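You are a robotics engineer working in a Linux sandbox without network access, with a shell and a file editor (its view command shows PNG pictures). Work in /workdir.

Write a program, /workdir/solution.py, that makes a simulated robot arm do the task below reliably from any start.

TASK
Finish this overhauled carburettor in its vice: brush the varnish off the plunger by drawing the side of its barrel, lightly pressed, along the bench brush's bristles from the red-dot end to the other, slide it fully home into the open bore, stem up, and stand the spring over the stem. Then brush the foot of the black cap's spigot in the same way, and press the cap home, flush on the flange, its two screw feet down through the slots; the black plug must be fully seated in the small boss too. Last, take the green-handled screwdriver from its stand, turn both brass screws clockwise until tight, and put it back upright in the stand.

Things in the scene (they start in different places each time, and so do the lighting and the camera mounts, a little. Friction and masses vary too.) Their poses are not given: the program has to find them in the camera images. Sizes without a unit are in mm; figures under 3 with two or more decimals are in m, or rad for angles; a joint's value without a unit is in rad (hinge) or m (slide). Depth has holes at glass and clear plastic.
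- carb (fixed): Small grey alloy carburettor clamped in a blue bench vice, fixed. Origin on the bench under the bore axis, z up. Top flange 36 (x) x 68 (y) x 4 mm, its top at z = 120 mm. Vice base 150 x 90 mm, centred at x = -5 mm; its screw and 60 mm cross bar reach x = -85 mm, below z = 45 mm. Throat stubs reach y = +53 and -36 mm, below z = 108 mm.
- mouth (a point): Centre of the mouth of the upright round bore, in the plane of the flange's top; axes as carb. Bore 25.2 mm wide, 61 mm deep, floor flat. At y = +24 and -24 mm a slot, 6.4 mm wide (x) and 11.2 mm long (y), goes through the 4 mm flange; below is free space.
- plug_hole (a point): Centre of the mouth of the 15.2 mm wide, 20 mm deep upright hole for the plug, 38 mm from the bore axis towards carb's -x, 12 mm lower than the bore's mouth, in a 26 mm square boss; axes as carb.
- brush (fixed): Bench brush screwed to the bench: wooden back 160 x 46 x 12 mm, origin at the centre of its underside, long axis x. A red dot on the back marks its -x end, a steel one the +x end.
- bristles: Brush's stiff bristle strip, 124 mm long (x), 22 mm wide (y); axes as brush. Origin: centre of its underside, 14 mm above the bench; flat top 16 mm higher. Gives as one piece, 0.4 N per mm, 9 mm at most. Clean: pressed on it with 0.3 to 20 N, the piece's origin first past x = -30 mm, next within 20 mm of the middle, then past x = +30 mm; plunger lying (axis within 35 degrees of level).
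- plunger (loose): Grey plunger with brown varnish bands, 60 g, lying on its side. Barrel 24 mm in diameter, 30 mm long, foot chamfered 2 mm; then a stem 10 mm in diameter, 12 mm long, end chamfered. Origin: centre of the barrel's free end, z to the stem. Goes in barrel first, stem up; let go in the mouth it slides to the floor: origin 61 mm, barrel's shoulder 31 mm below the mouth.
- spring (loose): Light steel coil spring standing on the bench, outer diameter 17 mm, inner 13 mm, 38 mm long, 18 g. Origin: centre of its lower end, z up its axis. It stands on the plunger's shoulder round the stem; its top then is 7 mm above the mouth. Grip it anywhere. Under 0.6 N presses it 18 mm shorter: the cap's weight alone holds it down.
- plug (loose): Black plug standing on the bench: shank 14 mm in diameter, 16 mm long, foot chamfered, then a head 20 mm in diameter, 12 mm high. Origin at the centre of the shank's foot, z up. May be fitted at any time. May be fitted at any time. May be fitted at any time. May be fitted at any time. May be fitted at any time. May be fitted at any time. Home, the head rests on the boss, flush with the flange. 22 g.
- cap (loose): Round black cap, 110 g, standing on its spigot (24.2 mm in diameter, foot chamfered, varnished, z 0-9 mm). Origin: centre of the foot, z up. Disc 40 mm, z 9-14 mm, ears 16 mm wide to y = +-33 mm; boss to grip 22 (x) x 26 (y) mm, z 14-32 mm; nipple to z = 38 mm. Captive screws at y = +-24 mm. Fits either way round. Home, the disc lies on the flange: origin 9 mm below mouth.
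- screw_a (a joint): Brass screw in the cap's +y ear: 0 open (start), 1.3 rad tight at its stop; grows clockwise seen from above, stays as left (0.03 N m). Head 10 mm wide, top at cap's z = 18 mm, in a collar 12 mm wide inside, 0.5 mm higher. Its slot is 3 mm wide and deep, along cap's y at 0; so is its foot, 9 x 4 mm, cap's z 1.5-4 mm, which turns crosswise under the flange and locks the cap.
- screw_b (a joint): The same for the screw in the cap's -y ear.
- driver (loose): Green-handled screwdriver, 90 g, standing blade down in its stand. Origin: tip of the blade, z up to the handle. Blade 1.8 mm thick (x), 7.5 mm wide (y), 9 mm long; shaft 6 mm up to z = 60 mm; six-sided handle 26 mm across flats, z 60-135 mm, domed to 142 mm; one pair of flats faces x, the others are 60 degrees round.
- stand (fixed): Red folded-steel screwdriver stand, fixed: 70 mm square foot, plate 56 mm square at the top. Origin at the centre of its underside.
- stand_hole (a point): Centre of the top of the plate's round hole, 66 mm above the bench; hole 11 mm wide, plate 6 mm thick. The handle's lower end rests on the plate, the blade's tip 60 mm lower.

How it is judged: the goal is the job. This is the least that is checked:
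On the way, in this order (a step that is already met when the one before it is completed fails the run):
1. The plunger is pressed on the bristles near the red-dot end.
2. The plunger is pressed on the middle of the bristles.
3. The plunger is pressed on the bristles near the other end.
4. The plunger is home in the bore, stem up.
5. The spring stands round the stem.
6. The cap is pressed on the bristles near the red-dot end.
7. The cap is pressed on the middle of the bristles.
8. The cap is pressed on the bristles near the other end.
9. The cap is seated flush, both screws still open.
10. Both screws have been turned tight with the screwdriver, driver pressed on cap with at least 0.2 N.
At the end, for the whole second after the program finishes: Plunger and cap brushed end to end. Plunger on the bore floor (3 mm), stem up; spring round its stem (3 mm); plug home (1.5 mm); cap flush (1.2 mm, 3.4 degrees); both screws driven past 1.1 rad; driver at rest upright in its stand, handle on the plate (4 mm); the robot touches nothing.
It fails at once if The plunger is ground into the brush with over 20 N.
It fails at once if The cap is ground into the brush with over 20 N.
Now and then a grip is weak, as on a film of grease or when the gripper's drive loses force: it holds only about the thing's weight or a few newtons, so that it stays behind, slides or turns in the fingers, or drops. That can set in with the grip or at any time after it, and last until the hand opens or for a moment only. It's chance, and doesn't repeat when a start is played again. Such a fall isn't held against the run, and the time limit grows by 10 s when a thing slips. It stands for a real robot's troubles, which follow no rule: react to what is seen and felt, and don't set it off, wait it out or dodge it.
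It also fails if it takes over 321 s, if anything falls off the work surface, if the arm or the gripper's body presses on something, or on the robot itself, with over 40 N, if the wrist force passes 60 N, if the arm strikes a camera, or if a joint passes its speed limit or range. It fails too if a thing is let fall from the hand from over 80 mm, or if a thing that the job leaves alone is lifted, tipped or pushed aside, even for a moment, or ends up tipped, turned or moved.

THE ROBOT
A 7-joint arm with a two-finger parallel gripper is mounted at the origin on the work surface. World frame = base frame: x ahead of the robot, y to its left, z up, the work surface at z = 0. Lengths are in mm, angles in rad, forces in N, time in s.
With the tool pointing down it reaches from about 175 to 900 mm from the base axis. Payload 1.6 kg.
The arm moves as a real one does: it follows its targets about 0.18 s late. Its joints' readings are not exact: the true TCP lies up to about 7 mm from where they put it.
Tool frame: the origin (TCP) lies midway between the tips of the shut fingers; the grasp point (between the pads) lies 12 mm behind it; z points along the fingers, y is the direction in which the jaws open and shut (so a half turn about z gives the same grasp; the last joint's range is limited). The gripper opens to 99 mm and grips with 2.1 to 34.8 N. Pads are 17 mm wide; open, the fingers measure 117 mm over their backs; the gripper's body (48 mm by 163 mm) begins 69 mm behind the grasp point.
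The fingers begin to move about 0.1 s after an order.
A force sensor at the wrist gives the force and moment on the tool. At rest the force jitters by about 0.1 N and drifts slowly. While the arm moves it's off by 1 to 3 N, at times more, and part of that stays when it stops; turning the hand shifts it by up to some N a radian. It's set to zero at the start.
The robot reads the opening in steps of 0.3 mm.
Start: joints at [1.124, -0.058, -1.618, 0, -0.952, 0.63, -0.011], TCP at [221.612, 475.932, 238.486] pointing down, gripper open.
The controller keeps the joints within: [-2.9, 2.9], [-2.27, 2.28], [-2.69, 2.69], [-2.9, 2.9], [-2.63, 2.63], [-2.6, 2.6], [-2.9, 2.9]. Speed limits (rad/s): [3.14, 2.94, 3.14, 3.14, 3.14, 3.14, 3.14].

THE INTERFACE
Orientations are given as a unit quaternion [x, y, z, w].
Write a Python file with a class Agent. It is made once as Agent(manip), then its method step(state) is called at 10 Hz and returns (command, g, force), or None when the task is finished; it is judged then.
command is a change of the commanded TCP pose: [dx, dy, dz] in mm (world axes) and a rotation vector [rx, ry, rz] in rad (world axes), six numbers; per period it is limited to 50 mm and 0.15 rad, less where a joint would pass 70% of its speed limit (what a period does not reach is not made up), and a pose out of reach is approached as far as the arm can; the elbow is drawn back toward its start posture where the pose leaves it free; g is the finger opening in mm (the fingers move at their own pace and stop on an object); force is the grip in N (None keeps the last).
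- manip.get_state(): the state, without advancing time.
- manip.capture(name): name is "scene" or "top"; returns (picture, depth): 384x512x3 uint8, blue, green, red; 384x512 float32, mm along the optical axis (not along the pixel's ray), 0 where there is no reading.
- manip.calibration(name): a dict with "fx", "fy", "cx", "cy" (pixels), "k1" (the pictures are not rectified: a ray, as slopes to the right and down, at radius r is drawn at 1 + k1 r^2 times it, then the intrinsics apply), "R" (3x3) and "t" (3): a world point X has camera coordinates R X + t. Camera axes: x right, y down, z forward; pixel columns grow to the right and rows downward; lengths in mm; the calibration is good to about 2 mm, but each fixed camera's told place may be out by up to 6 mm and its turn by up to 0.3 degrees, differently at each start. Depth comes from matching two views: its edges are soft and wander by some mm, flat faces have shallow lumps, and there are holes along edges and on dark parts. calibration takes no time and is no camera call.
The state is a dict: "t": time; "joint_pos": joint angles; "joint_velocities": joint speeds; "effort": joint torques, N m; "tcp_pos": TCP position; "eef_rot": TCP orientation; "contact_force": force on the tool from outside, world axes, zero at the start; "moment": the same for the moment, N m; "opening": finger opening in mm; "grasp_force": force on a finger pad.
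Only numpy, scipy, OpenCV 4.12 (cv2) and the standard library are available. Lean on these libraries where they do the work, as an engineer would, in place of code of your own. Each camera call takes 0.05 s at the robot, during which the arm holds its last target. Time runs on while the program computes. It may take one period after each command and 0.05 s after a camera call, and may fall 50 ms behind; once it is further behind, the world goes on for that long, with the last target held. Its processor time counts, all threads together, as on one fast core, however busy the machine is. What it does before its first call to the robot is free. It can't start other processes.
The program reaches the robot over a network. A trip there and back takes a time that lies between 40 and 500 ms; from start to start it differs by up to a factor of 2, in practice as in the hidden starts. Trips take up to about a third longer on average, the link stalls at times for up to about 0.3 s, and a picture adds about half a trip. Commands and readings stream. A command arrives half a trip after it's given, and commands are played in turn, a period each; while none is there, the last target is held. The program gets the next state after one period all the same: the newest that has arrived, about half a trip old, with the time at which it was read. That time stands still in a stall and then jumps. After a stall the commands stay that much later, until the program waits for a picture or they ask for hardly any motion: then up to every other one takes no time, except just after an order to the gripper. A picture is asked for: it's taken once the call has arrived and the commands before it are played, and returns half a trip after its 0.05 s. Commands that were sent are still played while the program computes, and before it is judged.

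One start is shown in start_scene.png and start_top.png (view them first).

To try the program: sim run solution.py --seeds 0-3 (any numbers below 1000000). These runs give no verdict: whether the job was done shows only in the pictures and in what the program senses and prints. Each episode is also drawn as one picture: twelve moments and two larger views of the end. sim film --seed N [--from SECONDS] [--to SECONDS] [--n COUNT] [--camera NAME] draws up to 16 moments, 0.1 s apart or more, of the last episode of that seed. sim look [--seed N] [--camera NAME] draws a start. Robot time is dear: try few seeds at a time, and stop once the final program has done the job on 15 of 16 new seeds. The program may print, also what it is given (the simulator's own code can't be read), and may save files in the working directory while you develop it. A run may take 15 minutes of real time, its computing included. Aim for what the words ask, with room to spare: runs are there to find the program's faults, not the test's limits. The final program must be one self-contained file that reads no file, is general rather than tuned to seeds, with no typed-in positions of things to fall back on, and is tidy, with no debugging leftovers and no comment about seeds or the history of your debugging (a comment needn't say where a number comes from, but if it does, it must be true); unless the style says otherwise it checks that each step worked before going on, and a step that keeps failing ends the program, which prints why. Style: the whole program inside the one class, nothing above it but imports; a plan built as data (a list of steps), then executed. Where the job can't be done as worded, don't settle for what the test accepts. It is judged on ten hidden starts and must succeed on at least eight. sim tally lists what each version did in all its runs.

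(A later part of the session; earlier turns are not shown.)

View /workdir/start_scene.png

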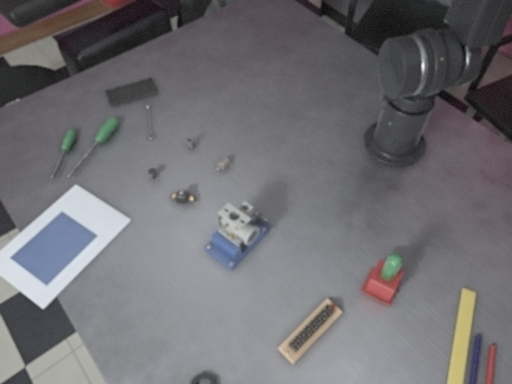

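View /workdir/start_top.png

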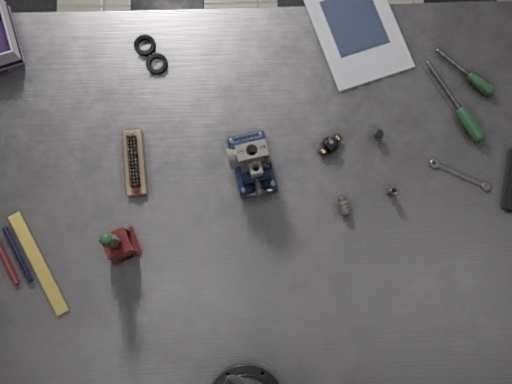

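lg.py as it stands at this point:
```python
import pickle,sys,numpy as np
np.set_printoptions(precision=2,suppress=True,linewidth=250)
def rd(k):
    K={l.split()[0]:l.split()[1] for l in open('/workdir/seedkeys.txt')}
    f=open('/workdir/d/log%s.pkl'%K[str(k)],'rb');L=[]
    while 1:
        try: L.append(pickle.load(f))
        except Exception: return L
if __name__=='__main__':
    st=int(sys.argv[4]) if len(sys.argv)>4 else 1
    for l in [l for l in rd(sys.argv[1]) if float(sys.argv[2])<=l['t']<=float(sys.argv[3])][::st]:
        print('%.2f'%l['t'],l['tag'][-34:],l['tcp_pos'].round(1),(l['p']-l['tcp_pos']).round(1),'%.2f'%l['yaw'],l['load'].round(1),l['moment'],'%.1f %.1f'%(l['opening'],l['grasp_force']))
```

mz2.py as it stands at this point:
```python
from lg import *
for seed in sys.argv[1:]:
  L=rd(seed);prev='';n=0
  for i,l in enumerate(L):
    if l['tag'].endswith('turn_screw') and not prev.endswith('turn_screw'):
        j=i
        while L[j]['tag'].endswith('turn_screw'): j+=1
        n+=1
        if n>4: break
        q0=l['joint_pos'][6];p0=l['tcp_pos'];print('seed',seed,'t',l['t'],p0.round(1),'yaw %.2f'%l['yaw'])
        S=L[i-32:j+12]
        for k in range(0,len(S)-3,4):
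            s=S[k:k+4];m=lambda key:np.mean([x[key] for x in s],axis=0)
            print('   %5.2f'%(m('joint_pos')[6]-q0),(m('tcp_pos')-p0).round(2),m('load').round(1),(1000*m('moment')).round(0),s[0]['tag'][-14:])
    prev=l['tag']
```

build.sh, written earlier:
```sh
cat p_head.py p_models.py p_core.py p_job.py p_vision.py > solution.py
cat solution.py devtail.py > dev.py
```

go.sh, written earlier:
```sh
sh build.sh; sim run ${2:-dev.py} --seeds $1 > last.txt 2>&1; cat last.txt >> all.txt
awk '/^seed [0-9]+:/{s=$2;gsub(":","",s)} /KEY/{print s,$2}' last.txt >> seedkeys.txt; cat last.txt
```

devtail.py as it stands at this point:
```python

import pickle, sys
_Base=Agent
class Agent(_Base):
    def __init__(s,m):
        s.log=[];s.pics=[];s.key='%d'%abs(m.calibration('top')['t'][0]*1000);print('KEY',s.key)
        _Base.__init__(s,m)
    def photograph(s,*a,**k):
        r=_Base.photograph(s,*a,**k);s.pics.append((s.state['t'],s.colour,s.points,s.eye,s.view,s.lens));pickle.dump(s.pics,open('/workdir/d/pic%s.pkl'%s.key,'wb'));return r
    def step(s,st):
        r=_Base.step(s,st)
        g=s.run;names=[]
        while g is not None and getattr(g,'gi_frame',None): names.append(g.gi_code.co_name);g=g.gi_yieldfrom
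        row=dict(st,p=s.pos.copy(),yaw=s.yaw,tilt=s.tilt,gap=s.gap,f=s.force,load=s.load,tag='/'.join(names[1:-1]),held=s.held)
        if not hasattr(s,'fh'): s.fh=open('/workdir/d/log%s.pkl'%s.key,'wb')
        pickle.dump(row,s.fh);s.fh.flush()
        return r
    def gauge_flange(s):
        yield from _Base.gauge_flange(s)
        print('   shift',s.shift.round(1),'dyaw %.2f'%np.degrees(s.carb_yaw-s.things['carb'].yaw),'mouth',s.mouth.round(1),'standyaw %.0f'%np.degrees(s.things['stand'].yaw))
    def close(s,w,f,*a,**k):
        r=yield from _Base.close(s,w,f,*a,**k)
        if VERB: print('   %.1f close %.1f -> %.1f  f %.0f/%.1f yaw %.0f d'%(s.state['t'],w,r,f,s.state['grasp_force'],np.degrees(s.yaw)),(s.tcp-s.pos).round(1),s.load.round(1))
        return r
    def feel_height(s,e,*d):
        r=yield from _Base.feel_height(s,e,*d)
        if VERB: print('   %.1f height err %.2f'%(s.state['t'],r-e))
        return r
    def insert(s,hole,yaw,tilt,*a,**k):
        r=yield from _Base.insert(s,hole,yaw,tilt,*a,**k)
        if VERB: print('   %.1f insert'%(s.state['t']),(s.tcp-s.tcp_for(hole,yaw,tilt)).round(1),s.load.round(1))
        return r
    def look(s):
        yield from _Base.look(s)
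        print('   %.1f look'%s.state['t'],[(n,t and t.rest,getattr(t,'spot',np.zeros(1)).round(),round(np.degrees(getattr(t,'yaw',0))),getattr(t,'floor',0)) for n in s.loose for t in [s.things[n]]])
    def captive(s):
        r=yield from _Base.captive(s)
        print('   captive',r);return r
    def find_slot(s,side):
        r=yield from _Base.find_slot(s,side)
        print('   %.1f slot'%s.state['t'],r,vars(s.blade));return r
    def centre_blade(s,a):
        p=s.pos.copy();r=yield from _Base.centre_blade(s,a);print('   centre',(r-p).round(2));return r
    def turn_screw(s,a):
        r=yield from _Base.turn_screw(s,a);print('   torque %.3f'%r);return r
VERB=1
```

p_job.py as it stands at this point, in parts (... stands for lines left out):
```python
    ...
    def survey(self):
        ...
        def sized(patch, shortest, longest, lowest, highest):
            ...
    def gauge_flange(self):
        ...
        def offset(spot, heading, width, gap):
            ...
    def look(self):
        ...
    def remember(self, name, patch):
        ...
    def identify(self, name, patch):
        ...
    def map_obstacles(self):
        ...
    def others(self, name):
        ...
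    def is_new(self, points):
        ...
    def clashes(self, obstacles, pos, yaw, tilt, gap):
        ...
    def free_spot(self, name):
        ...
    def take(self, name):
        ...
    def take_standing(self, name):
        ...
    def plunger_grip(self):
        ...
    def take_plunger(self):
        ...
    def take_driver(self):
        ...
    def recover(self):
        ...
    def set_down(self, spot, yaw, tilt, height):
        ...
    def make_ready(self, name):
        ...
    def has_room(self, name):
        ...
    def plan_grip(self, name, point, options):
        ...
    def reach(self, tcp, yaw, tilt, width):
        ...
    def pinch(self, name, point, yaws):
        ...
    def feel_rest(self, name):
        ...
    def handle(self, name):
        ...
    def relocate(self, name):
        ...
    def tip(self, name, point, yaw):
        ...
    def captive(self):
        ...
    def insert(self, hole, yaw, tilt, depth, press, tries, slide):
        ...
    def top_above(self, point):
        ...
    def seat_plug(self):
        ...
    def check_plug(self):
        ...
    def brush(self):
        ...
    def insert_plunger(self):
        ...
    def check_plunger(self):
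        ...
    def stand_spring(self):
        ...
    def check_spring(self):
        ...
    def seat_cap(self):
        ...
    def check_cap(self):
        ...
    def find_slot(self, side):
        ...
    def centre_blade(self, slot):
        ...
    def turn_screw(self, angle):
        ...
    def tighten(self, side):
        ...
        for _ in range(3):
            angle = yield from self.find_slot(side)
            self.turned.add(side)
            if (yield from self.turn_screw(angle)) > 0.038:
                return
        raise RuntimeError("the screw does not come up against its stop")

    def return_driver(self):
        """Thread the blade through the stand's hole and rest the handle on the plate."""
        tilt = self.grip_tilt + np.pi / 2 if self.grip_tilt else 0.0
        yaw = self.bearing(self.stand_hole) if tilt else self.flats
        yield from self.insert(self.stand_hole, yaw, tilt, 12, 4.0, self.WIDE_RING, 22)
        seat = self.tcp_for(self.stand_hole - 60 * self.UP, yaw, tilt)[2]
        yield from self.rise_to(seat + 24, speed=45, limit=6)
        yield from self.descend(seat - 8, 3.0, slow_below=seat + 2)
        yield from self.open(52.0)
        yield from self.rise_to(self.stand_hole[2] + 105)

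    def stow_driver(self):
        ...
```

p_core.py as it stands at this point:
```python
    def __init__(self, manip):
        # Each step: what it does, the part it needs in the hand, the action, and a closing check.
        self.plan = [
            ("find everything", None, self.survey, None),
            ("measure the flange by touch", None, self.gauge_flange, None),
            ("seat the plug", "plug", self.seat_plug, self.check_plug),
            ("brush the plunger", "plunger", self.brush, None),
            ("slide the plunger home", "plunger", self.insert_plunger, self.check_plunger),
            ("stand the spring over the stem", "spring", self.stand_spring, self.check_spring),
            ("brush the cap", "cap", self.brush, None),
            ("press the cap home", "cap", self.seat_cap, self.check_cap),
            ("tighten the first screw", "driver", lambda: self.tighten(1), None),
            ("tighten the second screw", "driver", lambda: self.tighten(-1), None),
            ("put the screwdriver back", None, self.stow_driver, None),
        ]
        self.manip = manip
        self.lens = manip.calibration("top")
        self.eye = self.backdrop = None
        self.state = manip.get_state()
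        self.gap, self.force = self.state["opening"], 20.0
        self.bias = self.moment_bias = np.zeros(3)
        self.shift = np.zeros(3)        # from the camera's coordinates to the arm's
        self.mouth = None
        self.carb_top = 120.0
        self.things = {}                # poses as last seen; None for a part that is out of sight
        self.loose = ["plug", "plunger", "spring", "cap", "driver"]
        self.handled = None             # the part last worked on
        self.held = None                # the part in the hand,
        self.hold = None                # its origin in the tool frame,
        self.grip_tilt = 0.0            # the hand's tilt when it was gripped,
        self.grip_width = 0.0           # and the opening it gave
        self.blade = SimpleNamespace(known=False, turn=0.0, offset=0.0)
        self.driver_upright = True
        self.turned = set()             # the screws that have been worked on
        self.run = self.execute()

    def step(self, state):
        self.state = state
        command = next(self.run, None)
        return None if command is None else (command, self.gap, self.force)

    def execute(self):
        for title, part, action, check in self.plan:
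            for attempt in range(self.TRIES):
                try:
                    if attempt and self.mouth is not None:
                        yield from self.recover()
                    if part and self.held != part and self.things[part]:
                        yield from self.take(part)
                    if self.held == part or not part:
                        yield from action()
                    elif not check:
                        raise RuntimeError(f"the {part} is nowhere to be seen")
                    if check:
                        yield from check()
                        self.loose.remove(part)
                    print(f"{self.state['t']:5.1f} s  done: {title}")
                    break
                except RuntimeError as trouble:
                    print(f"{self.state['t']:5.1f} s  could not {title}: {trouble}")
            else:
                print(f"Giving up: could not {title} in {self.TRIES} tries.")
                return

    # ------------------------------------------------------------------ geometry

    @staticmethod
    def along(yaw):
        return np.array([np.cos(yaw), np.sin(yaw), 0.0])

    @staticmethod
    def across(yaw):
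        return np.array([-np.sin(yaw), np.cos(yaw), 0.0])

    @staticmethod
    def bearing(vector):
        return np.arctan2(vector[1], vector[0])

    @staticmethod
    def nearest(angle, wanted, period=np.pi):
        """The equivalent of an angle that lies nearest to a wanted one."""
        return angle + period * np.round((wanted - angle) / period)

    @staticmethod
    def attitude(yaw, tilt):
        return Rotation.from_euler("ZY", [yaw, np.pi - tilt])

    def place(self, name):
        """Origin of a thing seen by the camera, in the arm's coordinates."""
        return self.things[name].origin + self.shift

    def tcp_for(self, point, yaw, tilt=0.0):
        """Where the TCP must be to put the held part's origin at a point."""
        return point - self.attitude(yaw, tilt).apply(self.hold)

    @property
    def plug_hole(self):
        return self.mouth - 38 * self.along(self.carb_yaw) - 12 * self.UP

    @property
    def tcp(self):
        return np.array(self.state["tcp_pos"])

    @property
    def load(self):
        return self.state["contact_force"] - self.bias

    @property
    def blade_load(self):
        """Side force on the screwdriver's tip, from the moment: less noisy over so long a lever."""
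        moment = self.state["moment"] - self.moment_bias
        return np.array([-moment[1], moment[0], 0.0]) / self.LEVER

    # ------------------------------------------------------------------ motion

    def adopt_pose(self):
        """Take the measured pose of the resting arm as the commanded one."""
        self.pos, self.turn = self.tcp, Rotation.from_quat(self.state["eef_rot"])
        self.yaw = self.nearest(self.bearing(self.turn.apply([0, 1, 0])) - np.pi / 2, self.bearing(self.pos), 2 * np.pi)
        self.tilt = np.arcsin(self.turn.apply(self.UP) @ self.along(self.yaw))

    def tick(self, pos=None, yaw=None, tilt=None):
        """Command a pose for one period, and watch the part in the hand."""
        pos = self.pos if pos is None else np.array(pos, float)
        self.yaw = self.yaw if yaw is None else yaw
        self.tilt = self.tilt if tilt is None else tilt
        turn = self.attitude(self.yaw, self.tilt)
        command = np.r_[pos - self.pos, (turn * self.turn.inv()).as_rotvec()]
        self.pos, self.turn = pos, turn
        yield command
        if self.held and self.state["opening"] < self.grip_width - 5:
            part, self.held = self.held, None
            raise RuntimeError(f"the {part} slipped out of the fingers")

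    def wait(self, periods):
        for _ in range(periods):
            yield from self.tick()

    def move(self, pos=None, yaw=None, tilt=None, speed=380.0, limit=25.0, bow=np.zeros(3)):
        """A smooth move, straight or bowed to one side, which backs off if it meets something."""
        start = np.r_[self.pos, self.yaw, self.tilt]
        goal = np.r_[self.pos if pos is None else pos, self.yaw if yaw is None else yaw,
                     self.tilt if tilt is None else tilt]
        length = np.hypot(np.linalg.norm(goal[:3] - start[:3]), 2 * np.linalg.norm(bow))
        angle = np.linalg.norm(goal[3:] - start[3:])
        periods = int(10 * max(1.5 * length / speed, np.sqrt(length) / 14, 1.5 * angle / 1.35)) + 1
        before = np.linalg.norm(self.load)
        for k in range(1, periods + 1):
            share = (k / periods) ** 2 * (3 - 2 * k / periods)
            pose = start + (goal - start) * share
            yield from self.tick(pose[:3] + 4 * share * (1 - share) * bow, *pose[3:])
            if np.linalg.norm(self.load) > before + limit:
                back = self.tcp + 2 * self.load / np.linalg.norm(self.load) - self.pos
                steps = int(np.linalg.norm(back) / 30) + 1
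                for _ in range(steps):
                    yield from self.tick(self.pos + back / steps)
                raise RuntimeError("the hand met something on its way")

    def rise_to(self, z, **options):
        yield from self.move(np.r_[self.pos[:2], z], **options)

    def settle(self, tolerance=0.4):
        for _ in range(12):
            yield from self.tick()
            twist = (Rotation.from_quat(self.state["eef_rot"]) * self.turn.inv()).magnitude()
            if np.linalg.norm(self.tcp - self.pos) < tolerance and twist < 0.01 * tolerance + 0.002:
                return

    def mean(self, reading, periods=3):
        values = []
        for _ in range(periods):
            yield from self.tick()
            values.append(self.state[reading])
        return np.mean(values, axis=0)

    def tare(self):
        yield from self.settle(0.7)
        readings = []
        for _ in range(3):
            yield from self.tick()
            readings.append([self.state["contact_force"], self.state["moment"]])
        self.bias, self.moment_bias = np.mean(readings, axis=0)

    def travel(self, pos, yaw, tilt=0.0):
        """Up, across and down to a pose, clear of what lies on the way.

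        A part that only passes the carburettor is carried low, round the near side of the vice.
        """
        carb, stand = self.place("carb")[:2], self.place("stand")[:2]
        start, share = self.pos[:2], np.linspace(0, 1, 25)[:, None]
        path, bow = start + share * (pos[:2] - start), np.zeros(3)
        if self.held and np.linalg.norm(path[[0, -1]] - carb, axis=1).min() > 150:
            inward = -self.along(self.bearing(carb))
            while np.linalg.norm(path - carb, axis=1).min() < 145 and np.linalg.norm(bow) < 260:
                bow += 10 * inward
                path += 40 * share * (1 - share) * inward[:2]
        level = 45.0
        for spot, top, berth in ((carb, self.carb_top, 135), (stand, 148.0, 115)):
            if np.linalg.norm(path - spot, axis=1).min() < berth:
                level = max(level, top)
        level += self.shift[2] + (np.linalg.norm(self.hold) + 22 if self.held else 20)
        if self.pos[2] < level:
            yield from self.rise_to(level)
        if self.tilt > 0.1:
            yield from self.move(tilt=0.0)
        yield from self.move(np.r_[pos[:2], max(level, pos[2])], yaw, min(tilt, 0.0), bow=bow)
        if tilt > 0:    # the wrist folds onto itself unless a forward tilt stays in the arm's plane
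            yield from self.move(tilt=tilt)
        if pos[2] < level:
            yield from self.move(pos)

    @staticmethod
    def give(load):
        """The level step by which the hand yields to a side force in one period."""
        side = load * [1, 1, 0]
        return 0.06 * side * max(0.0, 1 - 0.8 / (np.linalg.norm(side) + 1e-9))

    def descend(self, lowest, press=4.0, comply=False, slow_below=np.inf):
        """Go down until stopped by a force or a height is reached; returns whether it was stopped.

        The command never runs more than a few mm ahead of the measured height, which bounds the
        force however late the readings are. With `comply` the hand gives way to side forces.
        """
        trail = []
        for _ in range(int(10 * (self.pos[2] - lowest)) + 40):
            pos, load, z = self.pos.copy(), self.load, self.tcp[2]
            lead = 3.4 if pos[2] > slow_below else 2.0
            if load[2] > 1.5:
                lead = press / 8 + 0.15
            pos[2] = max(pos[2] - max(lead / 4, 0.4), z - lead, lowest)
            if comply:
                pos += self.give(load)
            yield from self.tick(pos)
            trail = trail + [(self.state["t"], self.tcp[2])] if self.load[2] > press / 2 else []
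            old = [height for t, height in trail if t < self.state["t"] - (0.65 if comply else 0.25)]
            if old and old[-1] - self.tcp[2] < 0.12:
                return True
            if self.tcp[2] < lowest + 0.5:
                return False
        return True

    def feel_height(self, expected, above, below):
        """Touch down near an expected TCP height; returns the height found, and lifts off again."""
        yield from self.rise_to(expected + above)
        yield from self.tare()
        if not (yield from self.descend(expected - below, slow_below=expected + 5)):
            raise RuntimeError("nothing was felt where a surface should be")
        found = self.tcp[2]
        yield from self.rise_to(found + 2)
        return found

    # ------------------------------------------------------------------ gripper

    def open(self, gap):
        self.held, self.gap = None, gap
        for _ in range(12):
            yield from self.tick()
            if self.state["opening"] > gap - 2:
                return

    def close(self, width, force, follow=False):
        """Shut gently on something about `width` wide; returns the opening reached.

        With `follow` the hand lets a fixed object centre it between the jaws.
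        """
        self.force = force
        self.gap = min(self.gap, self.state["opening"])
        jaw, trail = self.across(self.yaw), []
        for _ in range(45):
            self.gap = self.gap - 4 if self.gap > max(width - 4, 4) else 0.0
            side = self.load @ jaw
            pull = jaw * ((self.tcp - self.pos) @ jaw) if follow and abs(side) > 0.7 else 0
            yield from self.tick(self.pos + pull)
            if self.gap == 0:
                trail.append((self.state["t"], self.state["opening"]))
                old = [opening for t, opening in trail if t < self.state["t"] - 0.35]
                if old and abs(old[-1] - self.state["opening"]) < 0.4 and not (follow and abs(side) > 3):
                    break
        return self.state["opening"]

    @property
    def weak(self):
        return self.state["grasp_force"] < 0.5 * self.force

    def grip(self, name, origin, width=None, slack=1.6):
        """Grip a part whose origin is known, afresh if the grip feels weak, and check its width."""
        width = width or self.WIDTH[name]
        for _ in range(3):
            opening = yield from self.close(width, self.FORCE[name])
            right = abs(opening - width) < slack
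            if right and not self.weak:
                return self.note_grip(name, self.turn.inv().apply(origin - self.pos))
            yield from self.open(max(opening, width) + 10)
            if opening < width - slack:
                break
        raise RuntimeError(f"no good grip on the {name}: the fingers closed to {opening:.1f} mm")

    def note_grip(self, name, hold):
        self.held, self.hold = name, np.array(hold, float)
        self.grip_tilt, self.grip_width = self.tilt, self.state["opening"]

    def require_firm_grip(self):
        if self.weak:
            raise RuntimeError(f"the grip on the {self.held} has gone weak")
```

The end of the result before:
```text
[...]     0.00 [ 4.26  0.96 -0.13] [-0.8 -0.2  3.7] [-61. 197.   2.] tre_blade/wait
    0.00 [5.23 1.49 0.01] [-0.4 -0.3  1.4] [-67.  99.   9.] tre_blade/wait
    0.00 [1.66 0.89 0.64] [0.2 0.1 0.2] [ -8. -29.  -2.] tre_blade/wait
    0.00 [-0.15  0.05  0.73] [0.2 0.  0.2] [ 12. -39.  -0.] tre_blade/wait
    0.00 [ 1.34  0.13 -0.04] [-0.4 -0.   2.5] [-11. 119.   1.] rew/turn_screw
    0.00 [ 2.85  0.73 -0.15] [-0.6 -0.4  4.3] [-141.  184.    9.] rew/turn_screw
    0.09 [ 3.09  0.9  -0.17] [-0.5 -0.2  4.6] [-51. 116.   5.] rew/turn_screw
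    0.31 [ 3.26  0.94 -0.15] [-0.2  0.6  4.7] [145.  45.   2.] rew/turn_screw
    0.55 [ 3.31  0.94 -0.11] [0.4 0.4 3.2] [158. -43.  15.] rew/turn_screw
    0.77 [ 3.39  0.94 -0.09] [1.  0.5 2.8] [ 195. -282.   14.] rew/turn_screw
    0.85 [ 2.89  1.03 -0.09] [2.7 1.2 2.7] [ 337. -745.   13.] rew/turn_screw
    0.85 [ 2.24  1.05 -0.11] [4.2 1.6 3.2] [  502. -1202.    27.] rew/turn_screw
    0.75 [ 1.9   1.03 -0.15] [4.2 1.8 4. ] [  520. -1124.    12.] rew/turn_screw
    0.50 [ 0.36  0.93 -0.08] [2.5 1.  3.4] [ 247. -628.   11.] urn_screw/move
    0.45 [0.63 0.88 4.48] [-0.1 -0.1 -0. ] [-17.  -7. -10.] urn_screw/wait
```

```bash
cd /workdir && python3 lg.py 105 95.5 103 | cut -c1-170
```

```text
95.50 ighten/find_slot/find_slot/descend [543.9  39.7 218.6] [ 0.1 -0.  -1.8] 0.28 [ 0.2 -0.2 -0.1] [ 0.   -0.    0.01] 26.4 34.0
95.62 ighten/find_slot/find_slot/descend [543.9  39.6 218. ] [ 0.1  0.  -1.6] 0.28 [ 0.2 -0.1  0. ] [ 0. -0.  0.] 26.4 34.0
95.72 ighten/find_slot/find_slot/descend [543.9  39.6 217.5] [ 0.1  0.  -1.7] 0.28 [ 0.1 -0.  -0.2] [ 0.   -0.02  0.  ] 26.4 34.0
95.82 ighten/find_slot/find_slot/descend [544.   39.6 217. ] [ 0.1  0.  -1.7] 0.28 [ 0.3 -0.1 -0.3] [-0.02 -0.02  0.01] 26.4 34.0
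95.92 ighten/find_slot/find_slot/descend [544.   39.6 216.5] [ 0.1  0.  -1.7] 0.28 [ 0.3 -0.2 -0.1] [-0.03 -0.03  0.  ] 26.4 34.0
96.02 ighten/find_slot/find_slot/descend [544.   39.6 216. ] [ 0.1  0.  -1.7] 0.28 [ 0.2 -0.3 -0.2] [-0.02 -0.04  0.02] 26.4 34.0
96.12 ighten/find_slot/find_slot/descend [544.   39.6 215.5] [ 0.1  0.  -1.6] 0.28 [ 0.3 -0.4  0.1] [-0.04 -0.03  0.02] 26.4 34.0
96.22 ighten/find_slot/find_slot/descend [544.   39.6 215. ] [ 0.1  0.  -1.6] 0.28 [ 0.2 -0.4 -0.1] [-0.06 -0.02  0.02] 26.4 34.0
96.33 ighten/find_slot/find_slot/descend [544.1  39.6 214.7] [-0.   0.  -0.7] 0.28 [ 0.1 -0.4  2.4] [-0.07  0.04  0.  ] 26.4 34.0
96.42 ighten/find_slot/find_slot/descend [544.2  39.6 214.6] [-0.2  0.  -0.7] 0.28 [-0.2 -0.3  4.2] [-0.07  0.08  0.  ] 26.4 34.0
96.53 ighten/find_slot/find_slot/descend [544.4  39.6 214.5] [-0.3  0.  -0.7] 0.28 [-0.3 -0.3  5.6] [-0.07  0.12  0.01] 26.4 34.0
96.62 ighten/find_slot/find_slot/descend [544.4  39.6 214.5] [-0.3  0.  -0.7] 0.28 [-0.3 -0.3  5.6] [-0.06  0.13  0.  ] 26.4 34.0
96.72 ighten/find_slot/find_slot/descend [544.3  39.6 214.4] [-0.3  0.  -0.7] 0.28 [-0.4 -0.4  6.5] [-0.06  0.12  0.  ] 26.4 34.0
96.83 re_blade/centre_blade/rise_to/move [544.3  39.6 214.4] [-0.3  0.   0.8] 0.28 [-0.4 -0.4  6.5] [-0.06  0.13 -0.02] 26.4 34.0
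96.92 rew/centre_blade/centre_blade/move [544.3  39.6 214.4] [1.1 0.5 0.8] 0.28 [-0.5 -0.3  6.5] [-0.05  0.12  0.  ] 26.4 34.0
97.01 rew/centre_blade/centre_blade/move [544.3  39.6 214.4] [2.6 0.9 0.8] 0.28 [-0.4 -0.4  6.7] [-0.05  0.11  0.  ] 26.4 34.0
97.01 rew/centre_blade/centre_blade/wait [544.3  39.6 214.4] [2.6 0.9 0.8] 0.28 [-0.4 -0.4  6.7] [-0.05  0.11  0.  ] 26.4 34.0
97.22 rew/centre_blade/centre_blade/wait [544.6  39.7 214.6] [2.3 0.8 0.7] 0.28 [-0.5 -0.8  3.9] [-0.17  0.17  0.01] 26.4 34.0
97.32 rew/centre_blade/centre_blade/wait [545.   39.8 214.6] [1.9 0.7 0.6] 0.28 [-0.7 -0.7  3.5] [-0.13  0.17  0.  ] 26.4 34.0
97.42 rew/centre_blade/centre_blade/wait [545.8  40.1 214.6] [1.1 0.4 0.6] 0.28 [-0.6 -0.6  2.5] [-0.15  0.14  0.01] 26.4 34.0
97.53 rew/centre_blade/centre_blade/wait [546.3  40.3 214.6] [0.6 0.2 0.6] 0.28 [-0.5 -0.4  2.5] [-0.11  0.15 -0.01] 26.4 34.0
97.62 rew/centre_blade/centre_blade/wait [546.5  40.3 214.7] [0.4 0.2 0.5] 0.28 [-0.4 -0.3  1.8] [-0.07  0.12  0.01] 26.4 34.0
97.72 rew/centre_blade/centre_blade/move [546.6  40.4 214.7] [-2.5 -0.7  0.5] 0.28 [-0.5 -0.4  1.4] [-0.05  0.1   0.  ] 26.4 34.0
97.83 rew/centre_blade/centre_blade/move [546.6  40.4 214.8] [-5.5 -1.6  0.5] 0.28 [-0.2 -0.1  0.7] [-0.03  0.08  0.  ] 26.4 34.0
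97.92 rew/centre_blade/centre_blade/wait [546.6  40.4 214.8] [-5.5 -1.6  0.4] 0.28 [ 0.2 -0.1 -0.2] [-0.01 -0.   -0.  ] 26.4 34.0
98.03 rew/centre_blade/centre_blade/wait [545.7  40.3 215. ] [-4.6 -1.5  0.2] 0.28 [ 0.3 -0.2  0. ] [-0.05 -0.06  0.01] 26.4 34.0
98.12 rew/centre_blade/centre_blade/wait [543.3  39.9 215.1] [-2.2 -1.1  0.1] 0.28 [ 0.1  0.1 -0.1] [-0.06 -0.02 -0.02] 26.4 34.0
98.22 rew/centre_blade/centre_blade/wait [541.7  39.3 215.4] [-0.6 -0.5 -0.2] 0.28 [-0.   0.1 -0.1] [-0.02 -0.01 -0.02] 26.4 34.0
98.33 rew/centre_blade/centre_blade/wait [541.4  39.1 215.7] [-0.3 -0.3 -0.4] 0.28 [ 0.2 -0.1 -0.3] [-0.   -0.04 -0.  ] 26.4 34.0
98.42 rew/centre_blade/centre_blade/wait [541.4  39.  215.6] [-0.2 -0.2 -0.4] 0.28 [ 0.2 -0.  -0.2] [ 0.   -0.06  0.01] 26.4 34.0
98.53 rew/centre_blade/centre_blade/move [541.3  38.9 215.5] [ 1.3  0.3 -0.3] 0.28 [ 0.3 -0.1 -0.2] [ 0.   -0.06 -0.01] 26.4 34.0
98.62 rew/centre_blade/centre_blade/move [541.2  38.8 215.4] [ 2.7  0.8 -0.2] 0.28 [ 0.2 -0.1 -0.2] [ 0.01 -0.05 -0.  ] 26.4 34.0
98.72 re_blade/centre_blade/rise_to/move [541.1  38.8 215.3] [ 2.7  0.8 -0.9] 0.28 [ 0.2 -0.  -0.1] [ 0.   -0.05  0.01] 26.4 34.0
98.82 tighten/turn_screw/turn_screw [541.2  38.8 214.8] [ 3.   0.9 -0.5] 0.28 [ 0.1 -0.1 -0.2] [-0.   -0.02 -0.  ] 26.4 34.0
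98.92 tighten/turn_screw/turn_screw [542.   38.8 214.8] [ 2.5  0.9 -0.4] 0.28 [-0.2  0.2  0.5] [-0.    0.04  0.  ] 26.4 34.0
99.03 tighten/turn_screw/turn_screw [543.3  38.9 214.6] [ 1.3  0.9 -0.3] 0.28 [-0.4 -0.1  2.8] [-0.04  0.15 -0.  ] 26.4 34.0
99.12 tighten/turn_screw/turn_screw [543.7  39.1 214.6] [ 0.9  0.7 -0.3] 0.28 [-0.8 -0.2  3.3] [-0.07  0.17 -0.01] 26.4 34.0
99.22 tighten/turn_screw/turn_screw [544.   39.3 214.6] [ 0.5  0.5 -0.3] 0.28 [-0.5 -0.2  3.6] [-0.11  0.16  0.  ] 26.4 34.0
99.33 tighten/turn_screw/turn_screw [544.3  39.5 214.6] [ 0.2  0.2 -0.3] 0.22 [-0.8 -0.7  4.1] [-0.14  0.16  0.01] 26.4 34.0
99.42 tighten/turn_screw/turn_screw [544.5  39.6 214.5] [ 0.   0.1 -0.3] 0.16 [-0.8 -0.7  4.4] [-0.15  0.18 -0.  ] 26.4 34.0
99.52 tighten/turn_screw/turn_screw [544.5  39.7 214.5] [-0.1 -0.  -0.2] 0.10 [-1.  -0.9  4.6] [-0.22  0.2   0.02] 26.4 34.0
99.62 tighten/turn_screw/turn_screw [544.6  39.7 214.5] [-0.2 -0.1 -0.2] 0.04 [-0.8 -0.7  4.9] [-0.11  0.18 -0.01] 26.4 34.0
99.72 tighten/turn_screw/turn_screw [544.6  39.7 214.5] [-0.4 -0.1 -0.2] -0.02 [-0.2 -0.8  4.6] [-0.03  0.14  0.01] 26.4 34.0
99.83 tighten/turn_screw/turn_screw [544.7  39.7 214.5] [-0.5 -0.2 -0.2] -0.08 [-0.6 -0.5  4.1] [-0.02  0.07  0.01] 26.4 34.0
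99.92 tighten/turn_screw/turn_screw [544.7  39.8 214.5] [-0.6 -0.2 -0.2] -0.14 [ 0.  -0.2  4.6] [-0.02  0.05 -0.01] 26.4 34.0
100.02 tighten/turn_screw/turn_screw [544.7  39.8 214.5] [-0.7 -0.3 -0.2] -0.20 [-0.2 -0.   4.1] [-0.03  0.04  0.01] 26.4 34.0
100.12 tighten/turn_screw/turn_screw [544.7  39.8 214.5] [-0.8 -0.3 -0.2] -0.26 [ 0.1 -0.1  4.5] [ 0.04  0.03 -0.  ] 26.4 34.0
100.22 tighten/turn_screw/turn_screw [544.7  39.9 214.5] [-1.  -0.4 -0.2] -0.32 [-0.  -0.1  4.1] [ 0.04 -0.    0.01] 26.4 34.0
100.32 tighten/turn_screw/turn_screw [544.7  39.9 214.6] [-1.1 -0.4 -0.2] -0.38 [ 0.3 -0.1  3.8] [0.03 0.02 0.02] 26.4 34.0
100.42 tighten/turn_screw/turn_screw [544.7  39.9 214.6] [-1.2 -0.5 -0.3] -0.44 [0.1 0.2 3.7] [ 0.04 -0.02  0.02] 26.4 34.0
100.52 tighten/turn_screw/turn_screw [544.7  39.9 214.6] [-1.3 -0.5 -0.3] -0.50 [0.5 0.1 3.3] [ 0.1  -0.08  0.02] 26.4 34.0
100.62 tighten/turn_screw/turn_screw [544.6  39.9 214.6] [-1.3 -0.6 -0.3] -0.56 [ 0.1 -0.3  3.4] [ 0.06 -0.07  0.02] 26.4 34.0
100.72 tighten/turn_screw/turn_screw [544.7  39.9 214.6] [-1.5 -0.6 -0.3] -0.57 [ 0.8 -0.5  3.4] [ 0.11 -0.16  0.03] 26.4 34.0
100.82 tighten/turn_screw/turn_screw [544.7  40.  214.6] [-1.6 -0.6 -0.3] -0.57 [0.8 0.2 3. ] [ 0.1  -0.23  0.03] 26.4 34.0
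100.92 tighten/turn_screw/turn_screw [544.8  40.  214.6] [-1.7 -0.7 -0.3] -0.57 [1.5 0.2 2.6] [ 0.12 -0.29  0.02] 26.4 34.0
101.03 tighten/turn_screw/turn_screw [544.8  40.  214.6] [-1.9 -0.7 -0.4] -0.57 [1.4 0.5 2.6] [ 0.13 -0.35  0.02] 26.4 34.0
101.12 tighten/turn_screw/turn_screw [544.7  40.  214.6] [-1.9 -0.7 -0.3] -0.57 [1.8 0.4 3. ] [ 0.21 -0.47  0.02] 26.4 34.0
101.22 tighten/turn_screw/turn_screw [544.5  40.  214.6] [-1.8 -0.7 -0.4] -0.57 [2.3 0.7 2.8] [ 0.26 -0.59  0.01] 26.4 34.0
101.33 tighten/turn_screw/turn_screw [544.3  40.  214.6] [-1.7 -0.7 -0.4] -0.57 [2.6 1.  2.9] [ 0.34 -0.72  0.02] 26.4 34.0
101.42 tighten/turn_screw/turn_screw [544.1  40.  214.6] [-1.5 -0.7 -0.4] -0.57 [3.4 1.2 3. ] [ 0.41 -0.86  0.02] 26.4 34.0
101.52 tighten/turn_screw/turn_screw [544.   39.9 214.6] [-1.5 -0.6 -0.4] -0.57 [3.7 1.5 3.1] [ 0.48 -0.99  0.02] 26.4 34.0
101.62 tighten/turn_screw/turn_screw [543.9  39.8 214.6] [-1.3 -0.4 -0.4] -0.57 [4.1 1.7 3.3] [ 0.56 -1.14  0.02] 26.4 34.0
101.72 tighten/turn_screw/turn_screw [543.7  39.7 214.6] [-1.2 -0.3 -0.4] -0.57 [4.7 1.8 3.4] [ 0.55 -1.21  0.03] 26.4 34.0
101.83 tighten/turn_screw/turn_screw [543.6  39.7 214.6] [-1.1 -0.2 -0.4] -0.49 [4.9 1.8 3.6] [ 0.56 -1.28  0.02] 26.4 34.0
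101.92 tighten/turn_screw/turn_screw [543.6  39.7 214.5] [-1.  -0.1 -0.4] -0.41 [4.8 1.7 3.7] [ 0.54 -1.28  0.03] 26.4 34.0
102.03 tighten/turn_screw/turn_screw [543.6  39.7 214.5] [-1.  -0.1 -0.4] -0.33 [5.  1.5 3.6] [ 0.55 -1.27  0.03] 26.4 34.0
102.12 tighten/turn_screw/turn_screw [543.5  39.6 214.5] [-0.9 -0.  -0.4] -0.25 [4.5 1.8 4.2] [ 0.53 -1.19  0.02] 26.4 34.0
102.22 tighten/turn_screw/turn_screw [543.4  39.6 214.5] [-0.7  0.1 -0.4] -0.17 [3.9 1.4 4.8] [ 0.53 -1.1   0.02] 26.4 34.0
102.32 tighten/turn_screw/turn_screw/move [543.2  39.6 214.5] [-0.4  0.1  0.4] -0.17 [3.4 1.4 5.3] [ 0.49 -0.98  0.02] 26.4 34.0
102.42 tighten/turn_screw/turn_screw/move [543.   39.6 214.5] [0.1 0.1 2.2] -0.17 [3.6 1.6 5.8] [ 0.47 -0.9   0.01] 26.4 34.0
102.53 tighten/turn_screw/turn_screw/move [542.5  39.6 214.4] [0.9 0.2 4.4] -0.17 [2.8 1.  5.7] [ 0.37 -0.75  0.01] 26.4 34.0
102.62 tighten/turn_screw/turn_screw/move [542.2  39.5 214.4] [1.5 0.2 6.2] -0.17 [2.6 1.1 5.3] [ 0.33 -0.74  0.01] 26.4 34.0
102.72 tighten/turn_screw/turn_screw/move [540.9  39.3 214.7] [2.9 0.5 6.7] -0.17 [ 1.4 -0.7  1.1] [-0.   -0.34  0.02] 26.4 34.0
102.83 tighten/turn_screw/turn_screw/wait [540.4  39.1 215.7] [3.4 0.6 5.7] -0.17 [ 0.5 -0.4 -1. ] [-0.01 -0.1   0.01] 26.4 34.0
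102.92 tighten/turn_screw/turn_screw/wait [541.3  39.2 218. ] [2.5 0.6 3.4] -0.17 [ 0.1 -0.5 -0.7] [-0.01 -0.04  0.  ] 26.4 34.0
```

```bash
cd /workdir && python3 - <<'E'
s=open('p_job.py').read()
a=s.index('    def find_slot('); b=s.index('    def return_driver(self):')
s=s[:a]+'''    def find_slot(self, head, angles):
        """Peck at a screw's head until the blade drops into the slot; returns the screw's angle.

        The handle's six flats leave three ways the blade may lie in the hand; each is tried.
        """
        blade = self.blade
        turns = [0] if blade.known else [0, -np.pi / 3, np.pi / 3]
        pecks = [(blade.turn + turn, offset, angle) for offsets in ((0,), (0.9, -0.9), (1.8, -1.8))
                 for turn in turns for angle in angles for offset in offsets]
        for count, (turn, offset, angle) in enumerate(pecks):
            slot = self.carb_yaw + np.pi / 2 - angle
            yaw = self.nearest(slot + turn, self.bearing(head) + 0.9)
            spot = self.tcp_for(head + offset * self.across(slot), yaw)
            if count:
                yield from self.rise_to(spot[2] + 1.2)
                yield from self.move(spot + 1.2 * self.UP, yaw)
                yield from self.settle()
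            else:
                nearby = np.linalg.norm(spot[:2] - self.pos[:2]) < 60
                yield from self.travel(spot + (5 if nearby else 22) * self.UP, yaw)
                yield from self.tare()
            self.require_firm_grip()
            yield from self.descend(spot[2] - 5.5, slow_below=spot[2] + 3)
            depth = spot[2] - self.tcp[2]
            if not -1.8 < depth < 4.5:
                raise RuntimeError("the screwdriver has slid in the fingers")
            if depth > 2.0:
                blade.known, blade.turn = True, turn
                return angle
        blade.known = False
        raise RuntimeError("the blade does not find the slot")

    def bear_down(self, spot, yaws, free=np.zeros(3)):
        """Turn through some yaws, pressing hard enough to keep the cap from turning with the screw.

        The hand is held over a spot as by a soft spring, and yields fully in the `free` direction.
        Returns the torques met.
        """
        torques = []
        for yaw in yaws:
            astray = (spot - self.tcp) * [1, 1, 0]
            pos = self.pos + 0.07 * (self.blade_load + astray - (astray @ free) * free)
            pos[2] = max(pos[2] + 0.015 * (self.load[2] - 13), spot[2] - 2.5)
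            yield from self.tick(pos, yaw)
            torques.append(self.state["moment"][2])
        return torques

    def turn_screw(self, side, angle):
        """Turn the screw under the blade from an angle to its stop; returns the torque it bears there."""
        spot, across = np.r_[self.pos[:2], self.tcp[2]], self.across(self.carb_yaw + np.pi / 2 - angle)
        bite = self.yaw - 0.5       # the blade turns about this far in the slot before the screw follows
        end = bite - (1.3 - angle) - (0.5 if angle else 0.35)

        # Wedged in the slot, the blade draws the hand onto the screw's centre.
        yield from self.bear_down(spot, np.pad(np.linspace(self.yaw, bite, 9), (6, 8), "edge"), across)
        spot += (self.tcp - spot) @ across * across
        self.screws[side][:2] = spot[:2]
        yield from self.bear_down(spot, np.r_[np.arange(bite, end, -0.06), np.full(4, end)])
        torques = yield from self.bear_down(spot, np.full(8, end))
        sunk = spot[2] - self.tcp[2]
        yield from self.bear_down(spot, np.linspace(end, end + 0.4, 6))
        yield from self.move(spot + 7 * self.UP, speed=25)
        yield from self.wait(4)
        idle = yield from self.mean("moment", 8)
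        return np.mean(torques) - idle[2] if abs(sunk) < 1.0 else 0.0

    def tighten(self, side):
        """Turn a screw until it resists with more than its running friction of 0.03 N m.

        A blade that is off centre along the slot cams out, so further tries are made to either side.
        """
        angles = (1.3, 0.95, 0.6, 0.25)
        if side not in self.screws:
            head = self.mouth + 24 * side * self.across(self.carb_yaw) + 9 * self.UP
            angle = yield from self.find_slot(head, [0.0])
            self.screws[side] = head
            if (yield from self.turn_screw(side, angle)) > 0.038:
                return
        middle = self.screws[side].copy()
        for offset in (0.7, 0.0, -0.7):
            angle = yield from self.find_slot(middle + side * offset * self.along(self.carb_yaw), angles)
            if (yield from self.turn_screw(side, angle)) > 0.038:
                return
        self.screws[side] = middle
        raise RuntimeError("the screw does not come up against its stop")

'''+s[b:]
open('p_job.py','w').write(s)
s=open('p_core.py').read()
s=s.replace("SimpleNamespace(known=False, turn=0.0, offset=0.0)","SimpleNamespace(known=False, turn=0.0)")
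s=s.replace("        self.turned = set()             # the screws that have been worked on\n","        self.screws = {}                # where the heads of the screws worked on were felt\n")
open('p_core.py','w').write(s)
s=open('devtail.py').read()
a=s.index("    def find_slot(");b=s.index("VERB=1")
s=s[:a]+'''    def find_slot(s,h,a):
        r=yield from _Base.find_slot(s,h,a)
        print('   %.1f slot'%s.state['t'],r,vars(s.blade),(s.pos-h)[:2].round(1));return r
    def turn_screw(s,side,a):
        p=s.pos.copy();r=yield from _Base.turn_screw(s,side,a);print('   torque %.3f'%r,(s.pos-p)[:2].round(2));return r
'''+s[b:]
open('devtail.py','w').write(s)
E
grep -n "hold" p_job.py | head -20
cat > exptail.py <<'E'

_B2=Agent
class Agent(_B2):
    TRIES=1
    def __init__(s,m):
        _B2.__init__(s,m)
        p=s.plan
        s.plan[:]=[p[0],p[1],p[7],p[8],p[9],p[9]]
E
cat > mz2.py <<'E'
from lg import *
for seed in sys.argv[1:]:
  L=rd(seed);prev='';n=0
  for i,l in enumerate(L):
    if 'turn_screw' in l['tag'] and 'turn_screw' not in prev:
        j=i
        while j<len(L) and 'turn_screw' in L[j]['tag']: j+=1
        q0=l['joint_pos'][6];p0=l['tcp_pos'];print('seed',seed,'t',l['t'],p0.round(1),'yaw %.2f'%l['yaw'])
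        S=L[i:j]
        for k in range(0,len(S)-4,5):
            s=S[k:k+5];m=lambda key:np.mean([x[key] for x in s],axis=0)
            print('   %5.2f'%(m('joint_pos')[6]-q0),(m('tcp_pos')-p0).round(2),m('load').round(1),(1000*m('moment')).round(0))
    prev=l['tag']
E
sh build.sh;cat dev.py exptail.py > exp.py; sh go.sh 104-105 exp.py | grep -v close; python3 mz2.py 105
```

```text
278:        if self.gap == 0 and self.state["opening"] > 3 and self.hold is not None:
seed 104: ran (125.76 s, 0.19 s of it while the program computed)
  peaks (forces smoothed over 0.04 s; joint_speed as a share of its limit): {'wrist_N': 12.12, 'joint_speed': 0.58}
  printed:
    KEY 49965
      0.5 s  done: find everything
       7.1 height err 3.41
       shift [4.  0.9 3.4] dyaw -0.03 mouth [557.1  34.7 123.4] standyaw 1
     18.9 s  done: measure the flange by touch
       36.5 insert [ 0.5 -0.  -8.9] [-1.5  0.1  8.6]
       41.2 height err -0.23
     41.2 s  done: press the cap home
       66.2 slot 0.0 {'known': True, 'turn': 0.0} [ 0. -0.]
       torque 0.063 [ 0.16 -0.05]
     74.8 s  done: tighten the first screw
       81.5 slot 0.0 {'known': True, 'turn': 0.0} [ 0. -0.]
       torque 0.059 [-0.31  0.09]
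     90.2 s  done: tighten the second screw
       94.8 slot 1.3 {'known': True, 'turn': 0.0} [0. 0.]
       torque 0.026 [-0.  -0.1]
       106.0 slot 1.3 {'known': True, 'turn': 0.0} [0. 0.]
       torque 0.022 [-0.   -0.07]
       117.5 slot 1.3 {'known': True, 'turn': 0.0} [0. 0.]
       torque 0.031 [-0.   -0.12]
    124.3 s  could not tighten the second screw: the screw does not come up against its stop
    Giving up: could not tighten the second screw in 1 tries.
seed 105: ran (127.17 s, 0.21 s of it while the program computed)
  peaks (forces smoothed over 0.04 s; joint_speed as a share of its limit): {'wrist_N': 11.53, 'joint_speed': 0.54}
  printed:
    KEY 32931
      0.6 s  done: find everything
       7.1 height err 3.41
       shift [-1.7  1.1  3.4] dyaw 0.42 mouth [543.8  63.2 123.4] standyaw 14
     19.2 s  done: measure the flange by touch
       37.7 insert [ 0.4  0.  -8.8] [-1.4 -0.3  8.7]
       42.5 height err -0.20
     42.5 s  done: press the cap home
       67.4 slot 0.0 {'known': True, 'turn': 0.0} [ 0. -0.]
       torque 0.052 [0.08 0.  ]
     76.1 s  done: tighten the first screw
       82.6 slot 0.0 {'known': True, 'turn': 0.0} [ 0. -0.]
       torque 0.054 [-0.41 -0.01]
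     91.3 s  done: tighten the second screw
       95.9 slot 1.3 {'known': True, 'turn': 0.0} [0. 0.]
       torque 0.026 [-0.03  0.11]
       107.3 slot 1.3 {'known': True, 'turn': 0.0} [0. 0.]
       torque 0.020 [ 0.05 -0.18]
       118.9 slot 1.3 {'known': True, 'turn': 0.0} [0. 0.]
       torque 0.025 [-0.01  0.03]
    125.7 s  could not tighten the second screw: the screw does not come up against its stop
    Giving up: could not tighten the second screw in 1 tries.
seed 104 drawn, picture: /workdir/pics/film_50_104.png
seed 105 drawn, picture: /workdir/pics/film_50_105.png
2 run
seed 105 t 67.4417 [543.6  87.2 214.4] yaw 1.58
   -0.00 [0. 0. 0.] [-1.1  0.   7.1] [ 65. 330.  11.]
    0.00 [-0.02 -0.01 -0.09] [-1.1  0.   8.6] [ 69. 341.  11.]
    0.11 [ 0.08  0.01 -0.13] [-0.7 -0.1  9.1] [ 26. 212.   6.]
    0.41 [ 0.05  0.   -0.17] [-0.6  0.1 10.2] [ 57. 201.  25.]
    0.50 [-0.01 -0.01 -0.2 ] [-0.3  0.2 10.7] [ 71. 170.  37.]
    0.56 [-0.07 -0.01 -0.22] [-0.3  0.2 11.4] [ 76. 176.  39.]
    0.84 [-0.18 -0.01 -0.24] [-0.3  0.4 11.8] [200. 213.  37.]
    1.14 [-0.25  0.12 -0.25] [-0.2  0.7 12.1] [262. 201.  33.]
    1.44 [-0.31  0.31 -0.25] [ 0.2  0.5 12.1] [212. 163.  35.]
    1.74 [-0.32  0.43 -0.26] [-0.1  0.4 12.4] [230. 140.  29.]
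    2.03 [-0.2   0.56 -0.26] [ 0.2  0.5 12.1] [246.  75.  42.]
    2.15 [-0.08  0.66 -0.26] [ 0.5  0.1 12. ] [239.  26.  48.]
    2.15 [-0.09  0.69 -0.26] [ 0.5  0.  12.1] [224.  31.  45.]
    2.07 [-0.12  0.69 -0.27] [ 0.5  0.2 11.9] [189.  72.  27.]
    1.79 [-0.45  0.64 -0.02] [ 0.4 -0.1  7.3] [148.  30.   9.]
    1.75 [-0.5   0.18  5.26] [ 0.6 -0.7 -0.4] [ -6. -18.  -3.]
    1.75 [-0.17 -0.01  6.74] [ 0.5 -0.6 -0.2] [-2. -1. -6.]
seed 105 t 82.6333 [544.1  39.1 214.4] yaw 1.58
    0.00 [ 0.    0.   -0.03] [-1.8  0.3  7.4] [ 91. 428.   2.]
    0.00 [-0.1  -0.   -0.09] [-1.6  0.3  8.5] [ 90. 397.   7.]
    0.16 [-0.01  0.   -0.13] [-1.1  0.7  9.2] [ 62. 288.  16.]
    0.44 [-0.19 -0.01 -0.17] [-1.   0.3 10. ] [ 96. 308.  33.]
    0.50 [-0.28 -0.02 -0.19] [-0.8  0.2 10.5] [ 41. 236.  40.]
    0.56 [-0.38 -0.02 -0.21] [-0.8  0.2 11.3] [ 28. 198.  36.]
    0.83 [-0.46 -0.02 -0.23] [-0.5  0.5 11.3] [107. 185.  42.]
    1.11 [-0.5   0.05 -0.24] [-0.4  0.5 11.6] [117. 165.  39.]
    1.41 [-0.5   0.16 -0.25] [-0.2  0.3 11.9] [ 85. 137.  33.]
    1.71 [-0.5   0.21 -0.26] [ 0.1  0.2 12.1] [111. 115.  18.]
    2.00 [-0.31  0.3  -0.25] [ 0.4  0.4 11.7] [205.   9.  42.]
    2.15 [-0.13  0.44 -0.25] [ 0.3  0.4 11.5] [206. -51.  48.]
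    2.15 [-0.15  0.52 -0.24] [ 0.4  0.2 11.6] [152. -21.  58.]
    2.10 [-0.17  0.54 -0.25] [ 0.2  0.  11.7] [121.   4.  37.]
    1.82 [-0.37  0.52 -0.16] [ 0.3 -0.2  8.9] [16. 60.  5.]
    1.75 [-0.93  0.21  4.31] [ 0.6 -0.3 -0.6] [ -5. -39.  -0.]
    1.75 [-0.46 -0.05  6.74] [ 0.3 -0.3 -0.4] [-10.  -8.  -4.]
seed 105 t 95.9333 [543.4  39.2 214.4] yaw 0.28
    0.00 [0.   0.   0.01] [-0.7  0.   7.5] [ 11. 201.  13.]
    0.00 [-0.03 -0.   -0.04] [-0.6 -0.1  8.3] [ 11. 195.   5.]
    0.10 [-0.1  -0.01 -0.11] [-0.6  0.1  9.4] [  9. 146.   5.]
    0.40 [ 0.09  0.09 -0.13] [-0.2  0.7  9.9] [199.  32.  18.]
    0.50 [ 0.08  0.25 -0.16] [ 0.1  0.4 10.6] [144.  13.  20.]
    0.55 [ 0.14  0.37 -0.2 ] [ 0.4  0.3 10.9] [138. -81.  28.]
    0.82 [ 0.93  0.53 -0.25] [ 1.5  0.6 10.1] [ 216. -391.   27.]
    0.99 [ 1.32  0.63 -0.29] [ 1.8  0.2 10.2] [ 157. -512.   20.]
    1.00 [ 1.34  0.65 -0.31] [ 1.8  0.2 10.5] [ 134. -510.   22.]
    0.97 [ 1.32  0.65 -0.31] [ 1.6  0.1 10.6] [ 119. -462.   11.]
    0.69 [ 0.92  0.62 -0.27] [ 0.7 -0.   9.9] [  32. -171.    7.]
    0.60 [-1.01  0.45  3.79] [ 0.9  0.2 -0.4] [  87. -233.    1.]
    0.60 [-0.92  0.04  6.63] [ 0.2 -0.3 -0. ] [ -4.  -6. -11.]
seed 105 t 107.3417 [544.1  39.2 214.5] yaw 0.28
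    0.00 [ 0.01 -0.01 -0.  ] [-0.5  0.1  6.6] [ -5. 176.  -8.]
    0.00 [ 0.04 -0.05 -0.12] [-0.6  0.3  8.9] [ 39. 197.  -2.]
    0.16 [ 0.04 -0.05 -0.17] [-0.5 -0.   9.7] [ -2. 136.   8.]
    0.44 [ 0.22 -0.02 -0.21] [ 0.2  0.7 10. ] [186.  21.   7.]
    0.50 [ 0.23 -0.02 -0.23] [ 0.2  0.7 10.6] [218.  -0.   8.]
    0.56 [ 0.27 -0.02 -0.28] [ 0.3  0.5 11. ] [211. -40.  20.]
    0.84 [ 0.74  0.01 -0.33] [ 1.1  0.9 10.6] [ 250. -256.   17.]
    0.99 [ 1.07  0.04 -0.38] [ 1.4  0.5 10.6] [ 217. -371.   10.]
    1.00 [ 1.1   0.08 -0.4 ] [ 1.3  0.3 10.9] [ 180. -350.   12.]
    0.98 [ 1.04  0.2  -0.39] [ 1.2 -0.1 10.9] [ 124. -315.   -2.]
    0.72 [ 0.72  0.2  -0.4 ] [ 0.1 -0.  11.3] [  7. -17.  -6.]
    0.60 [-0.67  0.09  2.94] [1.  0.6 0.3] [ 187. -245.    1.]
    0.60 [-0.65 -0.24  6.58] [-0.1 -0.1  0.1] [-3. -4. -7.]
seed 105 t 118.9417 [544.8  39.2 214.5] yaw 0.28
   -0.00 [-0.  0. -0.] [-0.6  0.   6.4] [ -5. 172.   2.]
    0.00 [ 0.03  0.01 -0.12] [-0.6 -0.1  8.3] [-17. 198.  -3.]
    0.13 [ 0.05 -0.03 -0.2 ] [-0.7 -0.   9.5] [-14. 154.   8.]
    0.42 [ 0.19 -0.01 -0.25] [-0.2  1.   9.7] [247.  46.  -4.]
    0.50 [ 0.13  0.13 -0.28] [-0.1  0.4 10.8] [159.  51.   5.]
    0.54 [ 0.04  0.27 -0.31] [-0.   0.  11.2] [82. 43. 16.]
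    0.80 [ 0.2   0.31 -0.35] [ 0.3  0.1 11.1] [108. -91.  17.]
    0.99 [ 0.49  0.33 -0.4 ] [ 0.6 -0.  11.1] [ 103. -206.   13.]
    1.00 [ 0.49  0.35 -0.4 ] [ 0.6 -0.1 11.2] [  95. -199.   16.]
    0.98 [ 0.45  0.39 -0.41] [ 0.6 -0.  11.2] [  70. -189.    8.]
    0.70 [ 0.19  0.37 -0.4 ] [-0.2 -0.5 10.9] [-45.  82.  -8.]
    0.60 [-0.83  0.32  3.28] [ 0.8  0.1 -0.4] [ 125. -191.   -1.]
    0.60 [-0.61 -0.01  6.64] [-0.  -0.3 -0.2] [-7. -3. -9.]
```

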